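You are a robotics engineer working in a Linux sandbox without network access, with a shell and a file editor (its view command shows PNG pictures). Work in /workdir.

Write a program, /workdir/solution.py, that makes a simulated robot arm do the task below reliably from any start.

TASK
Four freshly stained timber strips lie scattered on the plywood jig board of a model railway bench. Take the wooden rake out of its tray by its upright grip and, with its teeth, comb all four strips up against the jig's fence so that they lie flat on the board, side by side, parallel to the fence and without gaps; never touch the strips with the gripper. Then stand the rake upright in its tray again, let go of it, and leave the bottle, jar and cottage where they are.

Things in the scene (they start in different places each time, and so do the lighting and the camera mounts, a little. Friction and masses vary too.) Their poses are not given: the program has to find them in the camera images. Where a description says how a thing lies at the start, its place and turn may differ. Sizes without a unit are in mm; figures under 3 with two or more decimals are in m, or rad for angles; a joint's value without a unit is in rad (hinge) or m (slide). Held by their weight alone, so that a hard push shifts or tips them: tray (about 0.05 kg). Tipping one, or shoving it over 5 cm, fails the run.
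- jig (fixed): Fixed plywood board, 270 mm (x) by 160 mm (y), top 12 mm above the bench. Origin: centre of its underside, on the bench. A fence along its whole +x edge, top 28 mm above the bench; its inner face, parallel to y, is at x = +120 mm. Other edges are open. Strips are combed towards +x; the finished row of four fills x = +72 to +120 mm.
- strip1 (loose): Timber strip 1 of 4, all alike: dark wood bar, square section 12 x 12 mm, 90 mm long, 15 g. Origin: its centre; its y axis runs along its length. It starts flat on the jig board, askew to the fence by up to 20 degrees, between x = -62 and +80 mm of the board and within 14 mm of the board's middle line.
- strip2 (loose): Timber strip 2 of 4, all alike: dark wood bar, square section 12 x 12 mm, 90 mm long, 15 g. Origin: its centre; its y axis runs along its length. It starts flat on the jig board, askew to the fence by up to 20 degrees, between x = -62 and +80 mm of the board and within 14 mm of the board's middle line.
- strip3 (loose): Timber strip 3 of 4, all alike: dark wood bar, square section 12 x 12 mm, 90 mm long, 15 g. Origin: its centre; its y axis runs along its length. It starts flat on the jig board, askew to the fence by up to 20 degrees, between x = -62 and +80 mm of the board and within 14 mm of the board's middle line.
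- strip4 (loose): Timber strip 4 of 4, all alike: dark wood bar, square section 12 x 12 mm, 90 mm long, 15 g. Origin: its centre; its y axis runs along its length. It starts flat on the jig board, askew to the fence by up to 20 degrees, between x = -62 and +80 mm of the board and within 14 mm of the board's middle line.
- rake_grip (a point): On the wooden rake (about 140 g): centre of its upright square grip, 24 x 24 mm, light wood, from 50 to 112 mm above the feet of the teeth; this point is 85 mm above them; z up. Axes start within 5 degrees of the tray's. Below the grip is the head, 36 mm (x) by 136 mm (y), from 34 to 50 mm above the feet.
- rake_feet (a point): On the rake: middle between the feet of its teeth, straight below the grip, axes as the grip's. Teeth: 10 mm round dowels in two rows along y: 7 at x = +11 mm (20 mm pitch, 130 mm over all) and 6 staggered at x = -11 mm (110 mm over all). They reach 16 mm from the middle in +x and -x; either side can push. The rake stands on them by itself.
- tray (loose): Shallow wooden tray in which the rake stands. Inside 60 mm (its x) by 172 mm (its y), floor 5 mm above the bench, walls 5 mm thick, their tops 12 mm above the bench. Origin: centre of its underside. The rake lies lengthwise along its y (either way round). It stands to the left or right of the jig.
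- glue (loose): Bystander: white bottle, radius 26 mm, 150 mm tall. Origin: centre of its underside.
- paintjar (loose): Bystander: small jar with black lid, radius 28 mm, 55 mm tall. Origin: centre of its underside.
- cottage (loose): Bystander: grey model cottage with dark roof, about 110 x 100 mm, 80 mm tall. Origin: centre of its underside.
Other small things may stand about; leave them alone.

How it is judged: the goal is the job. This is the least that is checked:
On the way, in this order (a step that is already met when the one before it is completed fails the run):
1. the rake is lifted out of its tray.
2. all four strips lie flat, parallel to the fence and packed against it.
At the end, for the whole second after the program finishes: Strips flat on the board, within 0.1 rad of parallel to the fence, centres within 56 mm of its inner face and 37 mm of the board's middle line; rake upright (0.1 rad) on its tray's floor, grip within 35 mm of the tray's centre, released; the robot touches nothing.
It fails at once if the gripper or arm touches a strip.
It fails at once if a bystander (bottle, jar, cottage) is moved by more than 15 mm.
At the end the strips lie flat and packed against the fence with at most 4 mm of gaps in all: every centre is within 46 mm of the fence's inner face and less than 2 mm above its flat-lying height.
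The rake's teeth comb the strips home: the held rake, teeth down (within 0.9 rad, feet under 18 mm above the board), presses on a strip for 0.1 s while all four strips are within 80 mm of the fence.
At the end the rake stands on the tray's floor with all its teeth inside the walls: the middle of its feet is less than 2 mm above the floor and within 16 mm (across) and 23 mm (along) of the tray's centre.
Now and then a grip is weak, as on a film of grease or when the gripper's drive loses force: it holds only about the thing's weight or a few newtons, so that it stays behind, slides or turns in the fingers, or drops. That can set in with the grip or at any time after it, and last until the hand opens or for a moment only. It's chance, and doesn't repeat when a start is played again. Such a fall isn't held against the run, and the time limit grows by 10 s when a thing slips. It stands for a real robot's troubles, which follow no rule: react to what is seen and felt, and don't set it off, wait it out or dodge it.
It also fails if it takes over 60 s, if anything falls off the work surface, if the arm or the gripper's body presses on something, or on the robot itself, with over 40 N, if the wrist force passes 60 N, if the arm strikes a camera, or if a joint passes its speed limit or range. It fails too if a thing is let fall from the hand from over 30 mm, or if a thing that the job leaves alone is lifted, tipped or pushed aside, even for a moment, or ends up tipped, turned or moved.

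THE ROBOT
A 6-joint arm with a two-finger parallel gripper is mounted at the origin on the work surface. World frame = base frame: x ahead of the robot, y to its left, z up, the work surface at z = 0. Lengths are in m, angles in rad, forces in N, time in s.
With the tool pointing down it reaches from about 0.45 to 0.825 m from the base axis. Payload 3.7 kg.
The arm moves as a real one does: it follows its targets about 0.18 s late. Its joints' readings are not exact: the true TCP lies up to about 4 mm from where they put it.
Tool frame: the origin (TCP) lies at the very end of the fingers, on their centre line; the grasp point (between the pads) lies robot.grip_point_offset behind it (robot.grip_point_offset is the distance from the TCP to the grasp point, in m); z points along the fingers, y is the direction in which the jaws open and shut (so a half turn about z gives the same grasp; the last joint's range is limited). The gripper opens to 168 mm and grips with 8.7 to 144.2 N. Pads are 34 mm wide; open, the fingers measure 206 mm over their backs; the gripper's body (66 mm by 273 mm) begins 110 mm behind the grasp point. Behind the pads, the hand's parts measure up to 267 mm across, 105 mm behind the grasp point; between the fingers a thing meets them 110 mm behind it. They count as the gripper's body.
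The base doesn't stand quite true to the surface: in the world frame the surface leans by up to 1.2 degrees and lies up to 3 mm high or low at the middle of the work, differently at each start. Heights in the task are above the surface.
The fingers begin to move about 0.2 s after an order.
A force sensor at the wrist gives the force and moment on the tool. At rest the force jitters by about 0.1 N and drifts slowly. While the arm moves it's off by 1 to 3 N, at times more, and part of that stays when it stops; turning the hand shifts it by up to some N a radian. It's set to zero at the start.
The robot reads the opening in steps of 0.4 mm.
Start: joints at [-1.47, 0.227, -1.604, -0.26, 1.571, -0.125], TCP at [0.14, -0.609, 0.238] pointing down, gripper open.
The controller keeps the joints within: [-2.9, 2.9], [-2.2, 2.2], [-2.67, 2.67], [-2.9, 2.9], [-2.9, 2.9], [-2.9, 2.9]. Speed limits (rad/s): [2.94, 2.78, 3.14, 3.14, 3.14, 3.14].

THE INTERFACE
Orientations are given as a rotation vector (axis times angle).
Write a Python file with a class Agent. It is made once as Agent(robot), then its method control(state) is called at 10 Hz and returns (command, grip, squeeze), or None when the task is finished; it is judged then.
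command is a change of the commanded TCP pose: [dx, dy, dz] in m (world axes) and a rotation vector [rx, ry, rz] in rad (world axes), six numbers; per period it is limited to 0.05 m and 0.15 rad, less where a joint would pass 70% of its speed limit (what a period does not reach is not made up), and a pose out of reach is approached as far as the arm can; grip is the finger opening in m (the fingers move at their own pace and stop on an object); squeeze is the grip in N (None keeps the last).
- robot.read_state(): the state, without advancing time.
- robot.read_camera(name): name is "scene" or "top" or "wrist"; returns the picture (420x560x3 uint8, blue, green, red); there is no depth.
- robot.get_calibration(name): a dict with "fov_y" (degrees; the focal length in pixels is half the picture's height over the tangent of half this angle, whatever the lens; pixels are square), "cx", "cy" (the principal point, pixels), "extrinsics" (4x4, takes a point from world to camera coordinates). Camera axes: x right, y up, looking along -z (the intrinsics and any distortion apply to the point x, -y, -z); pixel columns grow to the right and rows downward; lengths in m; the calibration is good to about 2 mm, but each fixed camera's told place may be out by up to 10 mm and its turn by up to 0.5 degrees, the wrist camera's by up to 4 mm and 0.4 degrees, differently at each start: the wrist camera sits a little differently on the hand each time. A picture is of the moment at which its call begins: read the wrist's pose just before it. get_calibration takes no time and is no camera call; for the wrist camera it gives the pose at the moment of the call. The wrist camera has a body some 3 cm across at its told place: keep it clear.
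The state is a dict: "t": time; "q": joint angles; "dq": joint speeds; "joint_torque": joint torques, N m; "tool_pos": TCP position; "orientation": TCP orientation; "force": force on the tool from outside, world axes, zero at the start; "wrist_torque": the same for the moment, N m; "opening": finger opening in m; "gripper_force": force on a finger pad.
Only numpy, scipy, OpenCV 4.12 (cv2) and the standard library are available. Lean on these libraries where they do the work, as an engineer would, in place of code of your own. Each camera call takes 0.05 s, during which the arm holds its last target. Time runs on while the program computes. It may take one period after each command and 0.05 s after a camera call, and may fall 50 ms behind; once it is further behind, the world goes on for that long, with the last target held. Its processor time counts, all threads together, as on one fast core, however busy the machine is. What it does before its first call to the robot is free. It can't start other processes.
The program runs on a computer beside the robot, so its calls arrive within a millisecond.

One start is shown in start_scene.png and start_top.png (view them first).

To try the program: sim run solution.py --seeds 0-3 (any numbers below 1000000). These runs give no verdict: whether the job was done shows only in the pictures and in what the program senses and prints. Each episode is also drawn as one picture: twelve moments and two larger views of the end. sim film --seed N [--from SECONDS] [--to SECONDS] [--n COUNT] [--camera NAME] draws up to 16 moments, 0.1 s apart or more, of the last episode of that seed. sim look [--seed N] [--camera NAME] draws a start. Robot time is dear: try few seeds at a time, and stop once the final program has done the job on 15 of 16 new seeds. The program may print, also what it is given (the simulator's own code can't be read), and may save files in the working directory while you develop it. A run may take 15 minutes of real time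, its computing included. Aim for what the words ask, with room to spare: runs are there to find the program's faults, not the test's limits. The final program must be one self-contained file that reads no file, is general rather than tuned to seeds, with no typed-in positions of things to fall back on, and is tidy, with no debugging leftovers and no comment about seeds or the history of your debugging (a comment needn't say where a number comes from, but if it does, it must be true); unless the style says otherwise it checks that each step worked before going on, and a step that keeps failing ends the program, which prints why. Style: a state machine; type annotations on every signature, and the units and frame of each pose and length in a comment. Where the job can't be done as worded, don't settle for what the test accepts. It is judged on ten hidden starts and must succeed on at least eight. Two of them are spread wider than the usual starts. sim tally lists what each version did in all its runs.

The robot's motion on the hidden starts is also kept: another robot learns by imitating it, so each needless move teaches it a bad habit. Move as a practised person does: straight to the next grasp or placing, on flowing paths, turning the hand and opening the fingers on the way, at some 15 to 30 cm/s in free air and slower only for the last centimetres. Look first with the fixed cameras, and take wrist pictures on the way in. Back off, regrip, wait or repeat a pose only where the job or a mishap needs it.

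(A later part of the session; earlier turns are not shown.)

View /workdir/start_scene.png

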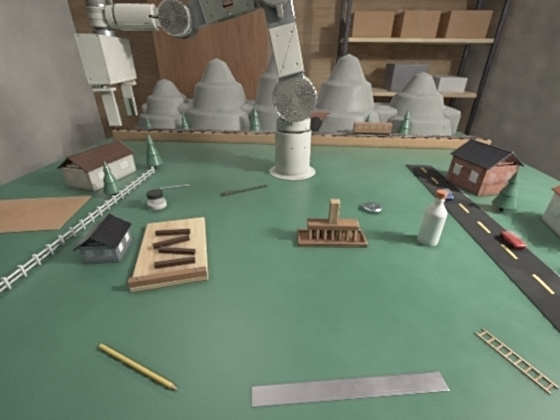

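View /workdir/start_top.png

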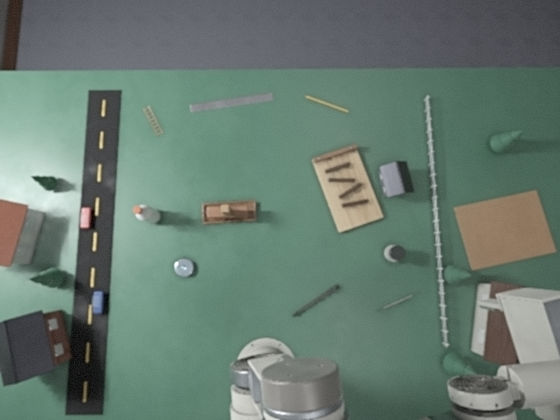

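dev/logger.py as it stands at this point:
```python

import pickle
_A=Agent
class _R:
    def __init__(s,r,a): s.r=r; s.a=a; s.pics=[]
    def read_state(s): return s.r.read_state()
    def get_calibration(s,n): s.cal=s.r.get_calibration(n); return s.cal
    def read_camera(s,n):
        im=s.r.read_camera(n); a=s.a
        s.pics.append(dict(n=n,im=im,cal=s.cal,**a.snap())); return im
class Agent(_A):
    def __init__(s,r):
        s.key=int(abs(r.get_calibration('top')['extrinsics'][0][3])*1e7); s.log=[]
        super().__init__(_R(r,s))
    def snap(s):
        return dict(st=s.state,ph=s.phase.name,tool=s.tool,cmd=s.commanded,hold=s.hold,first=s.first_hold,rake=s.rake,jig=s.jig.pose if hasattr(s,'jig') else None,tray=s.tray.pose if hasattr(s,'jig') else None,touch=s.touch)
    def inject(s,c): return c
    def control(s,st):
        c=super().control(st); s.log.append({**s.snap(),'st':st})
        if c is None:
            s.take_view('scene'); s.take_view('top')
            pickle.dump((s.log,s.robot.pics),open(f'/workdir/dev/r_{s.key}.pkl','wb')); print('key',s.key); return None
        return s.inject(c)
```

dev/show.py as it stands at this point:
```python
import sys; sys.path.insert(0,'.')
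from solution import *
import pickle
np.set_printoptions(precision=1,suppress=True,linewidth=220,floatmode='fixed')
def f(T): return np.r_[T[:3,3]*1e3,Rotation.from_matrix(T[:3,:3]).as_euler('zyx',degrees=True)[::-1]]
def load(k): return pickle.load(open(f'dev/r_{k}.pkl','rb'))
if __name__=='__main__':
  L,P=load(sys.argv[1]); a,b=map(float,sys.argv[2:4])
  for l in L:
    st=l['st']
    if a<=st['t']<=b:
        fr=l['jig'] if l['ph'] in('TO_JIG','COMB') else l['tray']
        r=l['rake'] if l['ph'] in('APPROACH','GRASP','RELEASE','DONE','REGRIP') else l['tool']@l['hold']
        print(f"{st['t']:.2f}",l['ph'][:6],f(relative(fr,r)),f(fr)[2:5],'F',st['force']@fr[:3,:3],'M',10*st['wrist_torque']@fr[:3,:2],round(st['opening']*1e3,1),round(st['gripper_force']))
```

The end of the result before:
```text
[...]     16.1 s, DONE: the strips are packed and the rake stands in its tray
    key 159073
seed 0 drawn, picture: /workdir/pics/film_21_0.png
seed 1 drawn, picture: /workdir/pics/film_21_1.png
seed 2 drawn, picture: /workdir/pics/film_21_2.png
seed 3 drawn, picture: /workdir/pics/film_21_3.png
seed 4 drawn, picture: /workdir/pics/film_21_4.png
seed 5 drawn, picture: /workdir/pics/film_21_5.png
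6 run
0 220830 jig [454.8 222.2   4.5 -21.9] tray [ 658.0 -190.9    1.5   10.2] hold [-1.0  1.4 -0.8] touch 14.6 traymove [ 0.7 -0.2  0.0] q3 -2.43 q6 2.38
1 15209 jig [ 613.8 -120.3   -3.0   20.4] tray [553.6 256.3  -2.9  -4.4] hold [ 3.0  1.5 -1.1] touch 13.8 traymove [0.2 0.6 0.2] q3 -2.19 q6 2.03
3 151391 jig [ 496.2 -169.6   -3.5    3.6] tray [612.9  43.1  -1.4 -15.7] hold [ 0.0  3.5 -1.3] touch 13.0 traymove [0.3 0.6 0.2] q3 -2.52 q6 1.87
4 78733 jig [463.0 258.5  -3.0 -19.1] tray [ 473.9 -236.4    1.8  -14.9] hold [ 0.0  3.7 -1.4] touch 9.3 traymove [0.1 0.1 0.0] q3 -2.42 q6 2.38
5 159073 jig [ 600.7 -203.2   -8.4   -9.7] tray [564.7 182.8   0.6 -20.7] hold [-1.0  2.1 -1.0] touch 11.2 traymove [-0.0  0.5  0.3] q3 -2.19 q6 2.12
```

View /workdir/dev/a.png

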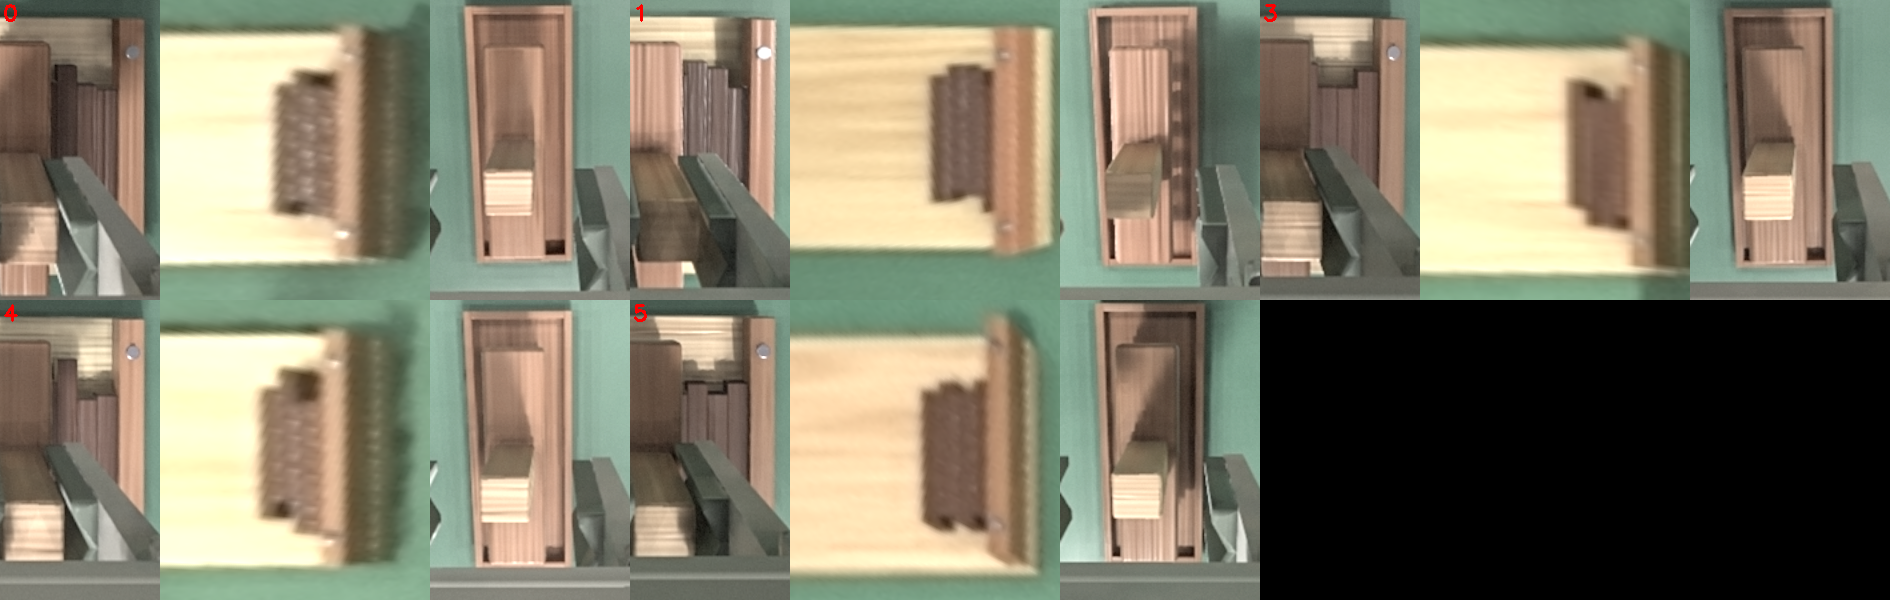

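```bash
cd /workdir; python3 - <<'E'
s=open('dev/logger.py').read()
s=s.replace("""pickle.dump((s.log,s.robot.pics),open(f'/workdir/dev/r_{s.key}.pkl','wb'));""","""P=s.robot.pics; n=(len(P)+39)//40
            for i in range(n): pickle.dump(P[40*i:40*i+40],open(f'/workdir/dev/r_{s.key}_{i}.pkl','wb'))
            pickle.dump((s.log,n),open(f'/workdir/dev/r_{s.key}.pkl','wb'));""")
open('dev/logger.py','w').write(s)
s=open('dev/show.py').read()
s=s.replace("def load(k): return pickle.load(open(f'dev/r_{k}.pkl','rb'))","""def load(k):
    L,n=pickle.load(open(f'dev/r_{k}.pkl','rb'))
    return L,(n if isinstance(n,list) else sum((pickle.load(open(f'dev/r_{k}_{i}.pkl','rb')) for i in range(n)),[]))""")
open('dev/show.py','w').write(s)
E
df -h . | tail -1; wc -l solution.py; sim film --seed 2 --from 4.2 --to 8.7 --n 16 --camera wrist; python3 dev/show.py 220830 7 11
```

```text
/dev/vda        252G  2.5G   79G   3% /
899 solution.py
picture: /workdir/pics/part_0_2.png
7.05 TO_JIG [  6.6 -68.0  34.4   0.1   0.4   7.2] [ 3.7 -0.1 -0.1] F [ 2.9 -1.4 -1.2] M [-0.8 -2.1] 23.9 44
7.20 TO_JIG [-27.2 -47.7  36.1   0.0   0.3   5.2] [ 3.9 -0.0 -0.1] F [ 0.1 -0.4 -1.1] M [-0.3  0.5] 23.9 44
7.35 TO_JIG [-56.8 -26.7  37.1   0.1  -0.3   3.3] [4.3 0.2 0.2] F [ 1.9  0.3 -0.1] M [-0.0  0.3] 23.9 44
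7.50 TO_JIG [-81.9 -11.1  34.9  -0.1  -0.8   1.5] [4.9 0.5 0.7] F [-0.4  1.2 -1.0] M [1.1 1.7] 23.9 44
7.65 TO_JIG [-96.2  -2.3  32.8  -0.1  -1.1   0.4] [5.2 0.6 1.0] F [-0.8  0.0 -1.2] M [0.6 2.0] 23.9 44
7.80 TO_JIG [-99.6  -0.0  27.1  -0.1  -0.7   0.0] [5.2 0.6 1.0] F [ 0.9  0.5 -1.1] M [-0.2  0.2] 23.9 44
7.95 TO_JIG [-100.8   -1.2   18.2   -0.2   -0.1   -0.1] [5.2 0.6 1.0] F [ 0.9 -0.2 -2.0] M [-0.5 -0.8] 23.9 44
8.05 TO_JIG [-101.0   -1.5   15.3   -0.2    0.1   -0.1] [5.2 0.6 1.0] F [ 1.3  0.4 -2.2] M [-0.1 -0.9] 23.9 44
8.15 TO_JIG [-100.5   -0.6   14.9   -0.1    0.0   -0.1] [5.2 0.6 1.0] F [ 0.8 -0.6  0.9] M [-1.1  0.4] 23.9 44
8.25 COMB [-100.3   -0.1   14.6   -0.0   -0.0   -0.0] [5.4 0.6 1.0] F [ 0.5 -2.6  5.6] M [-4.5  2.3] 23.9 44
8.40 COMB [-99.7   0.5  14.4   0.1  -0.1   0.0] [5.4 0.6 1.0] F [ 0.4 -6.1 16.8] M [-13.9   3.1] 23.9 44
8.55 COMB [-99.5  -0.6  15.0  -0.1   0.1   0.1] [5.4 0.6 1.0] F [-0.6 -0.4 -2.2] M [-0.5  1.7] 23.9 44
8.70 COMB [-88.8   0.6  17.8   0.2   0.0   0.1] [5.4 0.5 0.9] F [ 0.1 -0.7 -0.7] M [-0.3  0.7] 23.9 44
8.85 COMB [-72.9   0.1  17.5   0.3   0.3   0.1] [5.2 0.2 0.9] F [-0.3 -0.1 -2.5] M [-0.5  0.1] 23.9 44
9.00 COMB [-55.2  -0.1  17.3   0.4   0.6   0.1] [ 5.1 -0.1  0.7] F [ 0.7 -1.2 -0.9] M [-0.5  0.0] 23.9 44
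9.15 COMB [-37.1   0.3  17.6   0.4   0.9   0.2] [ 5.5 -0.3  0.3] F [ 1.1  0.3 -1.3] M [0.2 0.1] 23.9 44
9.30 COMB [-19.1   0.6  18.0   0.4   0.9   0.3] [ 5.5 -0.5  0.1] F [ 0.7 -0.5 -2.3] M [-0.2  0.2] 23.9 44
9.45 COMB [-1.2  0.6 18.6  0.3  0.7  0.3] [ 5.3 -0.5  0.1] F [ 0.7 -0.1 -1.0] M [-0.1  0.5] 23.9 44
9.60 COMB [16.7  0.5 19.4  0.1  0.4  0.3] [ 5.1 -0.5  0.0] F [ 2.3 -0.6 -0.3] M [-0.1  0.6] 23.9 44
9.75 COMB [32.9 -0.1 20.3 -0.2 -0.1  0.2] [ 4.4 -0.3  0.2] F [ 1.6 -0.7 -1.4] M [ 0.1 -0.3] 23.9 44
9.90 COMB [43.7 -0.5 20.2 -0.2 -0.2  0.1] [ 4.4 -0.3  0.2] F [ 0.5  0.1 -1.5] M [0.5 0.2] 23.9 44
10.05 COMB [49.7 -0.8 20.7 -0.4 -0.3  0.1] [ 4.0 -0.0  0.4] F [ 0.6  0.5 -1.7] M [0.2 0.4] 23.9 44
10.20 COMB [53.3 -0.5 20.6 -0.3 -0.2  0.0] [ 4.0 -0.0  0.4] F [ 1.1 -0.0 -1.7] M [0.0 0.2] 23.9 44
10.30 COMB [54.3 -0.3 20.3 -0.2 -0.1  0.0] [ 4.0 -0.0  0.4] F [ 1.4 -0.4 -1.2] M [-0.0  0.4] 23.9 44
10.40 COMB [54.8 -0.1 19.9 -0.1  0.0  0.0] [ 4.0 -0.0  0.4] F [-2.4 -0.1 -0.5] M [-0.8 11.0] 23.9 44
10.50 COMB [55.0  0.0 19.6 -0.0  0.1  0.0] [ 4.0 -0.0  0.4] F [-3.2  0.3 -1.4] M [ 0.6 14.6] 23.9 44
10.60 TO_TRA [-79.3 413.3  18.9  -0.1  -0.7 -32.3] [0.8 0.0 1.2] F [-5.4  3.1  0.2] M [12.9 22.4] 23.9 44
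10.75 TO_TRA [-78.9 413.2  18.7  -0.1  -0.6 -32.3] [0.8 0.0 1.2] F [-6.2  3.5  0.2] M [14.3 23.9] 23.9 45
10.90 TO_TRA [-79.5 412.9  19.5  -0.1  -0.5 -32.3] [0.8 0.0 1.2] F [ 0.2  0.7 -2.7] M [5.2 4.6] 23.9 45
```

View /workdir/pics/part_0_2.png

```bash
cd /workdir; cat > dev/t7.py <<'E'
from show import *
for k in (220830,15209,151391,78733,159073,349269):
  L,P=load(k); C=[l for l in L if l['ph']=='COMB']; print(k,'rise of the TCP from touch to fence',round((C[-1]['tool']-C[0]['touch'])[2,3]*1e3,1))
  for n,tilt in((14,.01),(14,.005),(40,.01),(40,.005)):
    Tracker.SPREAD[3:5]=tilt
    T=Tracker(JIG_OUTLINE,L[1]['jig']); T.sightings=deque(maxlen=n); o=[]
    for p in P:
      if p['n']!='wrist' or p['ph'] in('TO_TRAY','RELEASE'): continue
      v=View(p['im'],p['cal']); v.hide(p['tool'],hand_boxes(p['st']['opening']))
      if p['ph']!='APPROACH': v.hide(p['tool']@p['hold'],[b*[1.2,1.05,1] for b in(HEAD,TEETH)])
      T.update(v)
      if p['ph']=='COMB': o.append(f(T.pose)[[2,3,4]])
    o=np.array(o); g=lambda X:f(relative(T.pose,X@C[-1]['hold']))[2]
    print('  ',n,tilt,'z',o[::4,0],'roll',o[::4,1],'pitch',o[::2,2],'touch %.1f end %.1f'%(g(C[0]['touch']),g(C[-1]['tool'])),T.unknowns[6:])
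E
OMP_NUM_THREADS=1 python3 dev/t7.py
```

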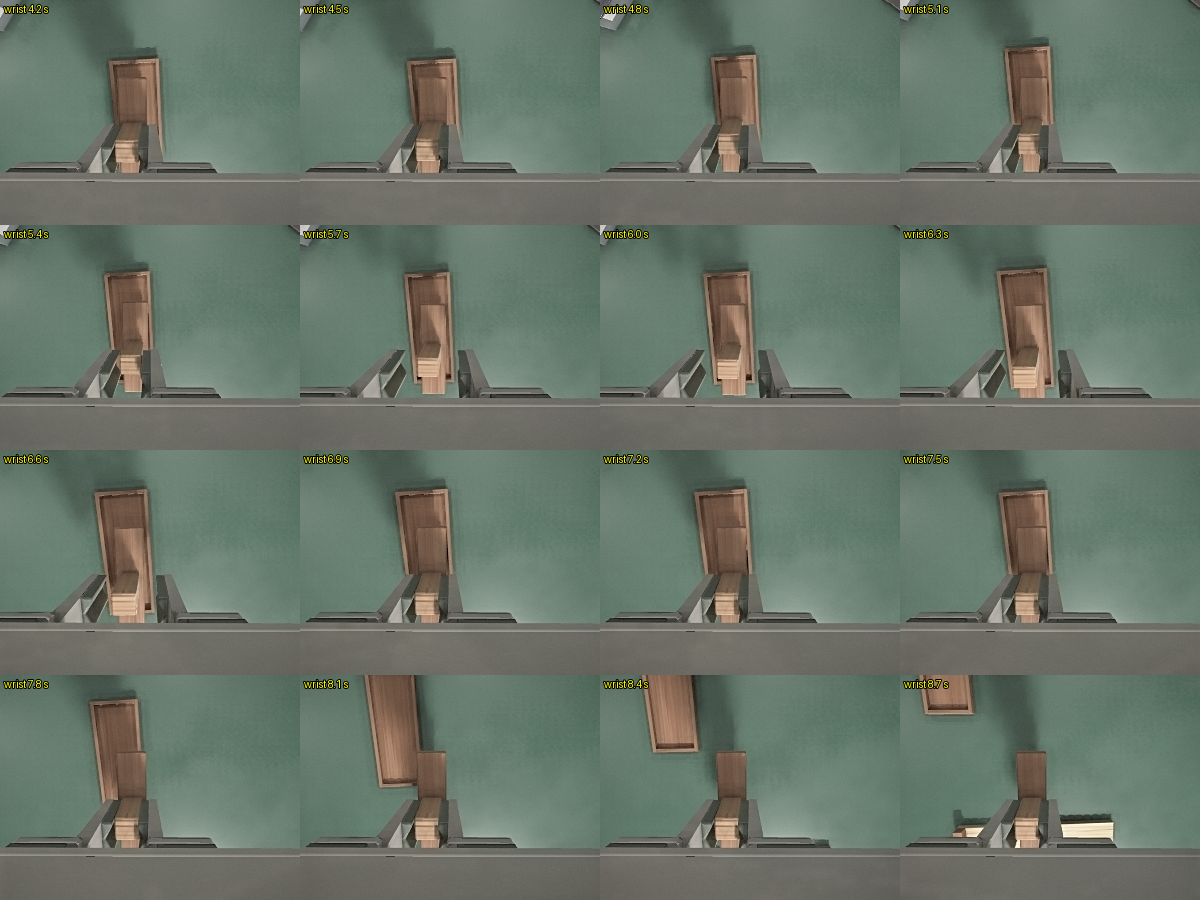

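```text
220830 rise of the TCP from touch to fence 1.4
   14 0.01 z [5.4 5.2 5.3 4.0] roll [ 0.6  0.2 -0.5 -0.0] pitch [1.0 1.0 0.9 0.3 0.1 0.2 0.4] touch 17.4 end 19.6 [-2.1 -0.8  1.0 -1.3]
   14 0.005 z [5.5 5.4 5.4 4.1] roll [ 0.3  0.1 -0.4 -0.0] pitch [0.5 0.5 0.5 0.2 0.0 0.2 0.2] touch 17.5 end 19.3 [-2.0 -1.0  1.0 -1.5]
   40 0.01 z [5.4 5.2 5.3 4.6] roll [ 0.6  0.2 -0.5 -0.5] pitch [1.0 1.0 0.9 0.3 0.1 0.1 0.1] touch 17.5 end 18.6 [-3.1 -1.3  0.8 -3.4]
   40 0.005 z [5.5 5.4 5.4 4.6] roll [ 0.3  0.1 -0.4 -0.4] pitch [0.5 0.5 0.5 0.2 0.0 0.1 0.1] touch 17.4 end 18.6 [-2.8 -1.3  0.9 -3.3]
15209 rise of the TCP from touch to fence -1.6
   14 0.01 z [-1.0 -1.1 -3.7 -3.8] roll [1.1 1.7 0.5 0.4] pitch [1.8 1.8 1.5 1.3 1.6 1.7 1.8] touch 16.2 end 19.1 [ 0.9 -0.1  2.0 -1.0]
   14 0.005 z [-0.6 -1.1 -3.5 -3.6] roll [0.7 1.1 0.2 0.3] pitch [1.2 1.2 0.9 0.7 1.2 1.4 1.4] touch 16.7 end 18.5 [ 0.6 -0.8  1.9 -1.8]
   40 0.01 z [-0.4 -0.6 -1.7 -2.8] roll [-0.0 -0.0 -0.1  0.0] pitch [2.5 2.5 2.5 2.4 2.2 1.8 1.7] touch 15.4 end 18.5 [-0.2 -0.0  1.7 -3.1]
   40 0.005 z [-0.2 -0.5 -1.9 -2.8] roll [-0.2 -0.3 -0.1 -0.0] pitch [2.0 2.0 2.1 2.0 1.9 1.7 1.6] touch 15.6 end 18.4 [-0.2 -0.1  1.7 -3.2]
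151391 rise of the TCP from touch to fence 4.9
   14 0.01 z [-4.3 -4.3 -4.0 -4.4] roll [0.8 0.7 0.6 0.8] pitch [-0.3 -0.3 -0.1 -0.3 -0.8 -0.9 -0.7] touch 13.7 end 16.7 [ 0.5  0.0  1.9 -1.1]
   14 0.005 z [-4.2 -4.1 -4.1 -4.6] roll [0.6 0.5 0.4 0.6] pitch [-0.2 -0.2 -0.1 -0.3 -0.6 -0.7 -0.5] touch 13.5 end 17.1 [ 0.2  0.5  1.9 -0.8]
   40 0.01 z [-2.5 -2.4 -2.6 -3.0] roll [0.2 0.2 0.2 0.4] pitch [-0.3 -0.3 -0.3 -0.4 -0.5 -0.7 -0.8] touch 13.1 end 15.2 [-1.0 -0.3  1.3 -3.7]
   40 0.005 z [-2.5 -2.4 -2.5 -3.0] roll [0.1 0.1 0.2 0.3] pitch [-0.3 -0.3 -0.3 -0.4 -0.5 -0.6 -0.7] touch 12.9 end 15.3 [-1.0 -0.3  1.3 -3.8]
78733 rise of the TCP from touch to fence 0.9
   14 0.01 z [ 0.0 -0.9 -2.5 -3.0] roll [-0.0 -0.7 -0.9 -0.8] pitch [2.1 2.1 1.7 1.0 0.9 0.8 1.1] touch 14.4 end 17.3 [-1.7 -1.2  1.2 -1.1]
   14 0.005 z [-0.2 -0.6 -2.2 -2.7] roll [-0.0 -0.3 -0.6 -0.6] pitch [0.8 0.8 0.7 0.6 0.6 0.6 0.7] touch 14.6 end 16.8 [-0.9 -1.7  1.2 -1.6]
   40 0.01 z [ 0.0 -0.9 -2.5 -2.8] roll [-0.0 -0.7 -0.9 -0.9] pitch [2.1 2.1 1.7 1.0 0.9 0.8 0.9] touch 14.6 end 17.0 [-1.9 -1.6  1.2 -1.7]
   40 0.005 z [-0.2 -0.6 -2.2 -2.6] roll [-0.0 -0.3 -0.6 -0.7] pitch [0.8 0.8 0.7 0.6 0.6 0.6 0.6] touch 14.7 end 16.5 [-1.1 -1.9  1.2 -2.0]
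159073 rise of the TCP from touch to fence 1.0
   14 0.01 z [-5.9 -6.3 -8.1 -8.5] roll [1.0 1.2 1.4 1.4] pitch [0.5 0.5 0.2 0.3 0.2 0.2 0.3] touch 14.1 end 16.5 [ 1.1 -0.5  0.7 -0.7]
   14 0.005 z [-5.6 -6.0 -8.2 -8.5] roll [0.6 0.7 1.0 1.1] pitch [0.4 0.4 0.1 0.3 0.3 0.2 0.3] touch 14.1 end 16.5 [ 0.6 -0.4  0.6 -0.9]
   40 0.01 z [-5.0 -5.1 -7.9 -8.0] roll [-0.1 -0.0  1.1  1.0] pitch [0.9 0.9 0.8 0.7 0.7 0.5 0.5] touch 13.4 end 16.2 [-0.8  1.1  0.5 -2.7]
   40 0.005 z [-5.0 -5.0 -7.9 -8.0] roll [-0.1 -0.0  1.0  0.9] pitch [0.7 0.7 0.6 0.6 0.7 0.5 0.5] touch 13.4 end 16.1 [-0.8  1.1  0.5 -2.7]
349269 rise of the TCP from touch to fence 0.5
   14 0.01 z [4.8 3.9 2.7 2.4] roll [-0.8 -1.4 -0.6 -0.6] pitch [1.8 1.8 1.4 0.9 0.8 0.7 0.7] touch 11.2 end 13.5 [-2.4 -1.5  1.1 -1.9]
   14 0.005 z [4.9 4.5 2.9 2.7] roll [-0.3 -0.4 -0.4 -0.4] pitch [0.8 0.8 0.7 0.5 0.5 0.5 0.5] touch 11.4 end 13.1 [-1.9 -1.9  1.0 -2.4]
   40 0.01 z [4.8 3.9 2.7 2.4] roll [-0.8 -1.4 -0.6 -0.6] pitch [1.8 1.8 1.4 0.9 0.8 0.7 0.7] touch 11.2 end 13.5 [-2.4 -1.5  1.1 -1.9]
   40 0.005 z [4.9 4.5 2.9 2.7] roll [-0.3 -0.4 -0.4 -0.4] pitch [0.8 0.8 0.7 0.5 0.5 0.5 0.5] touch 11.4 end 13.1 [-1.9 -1.9  1.0 -2.4]
```

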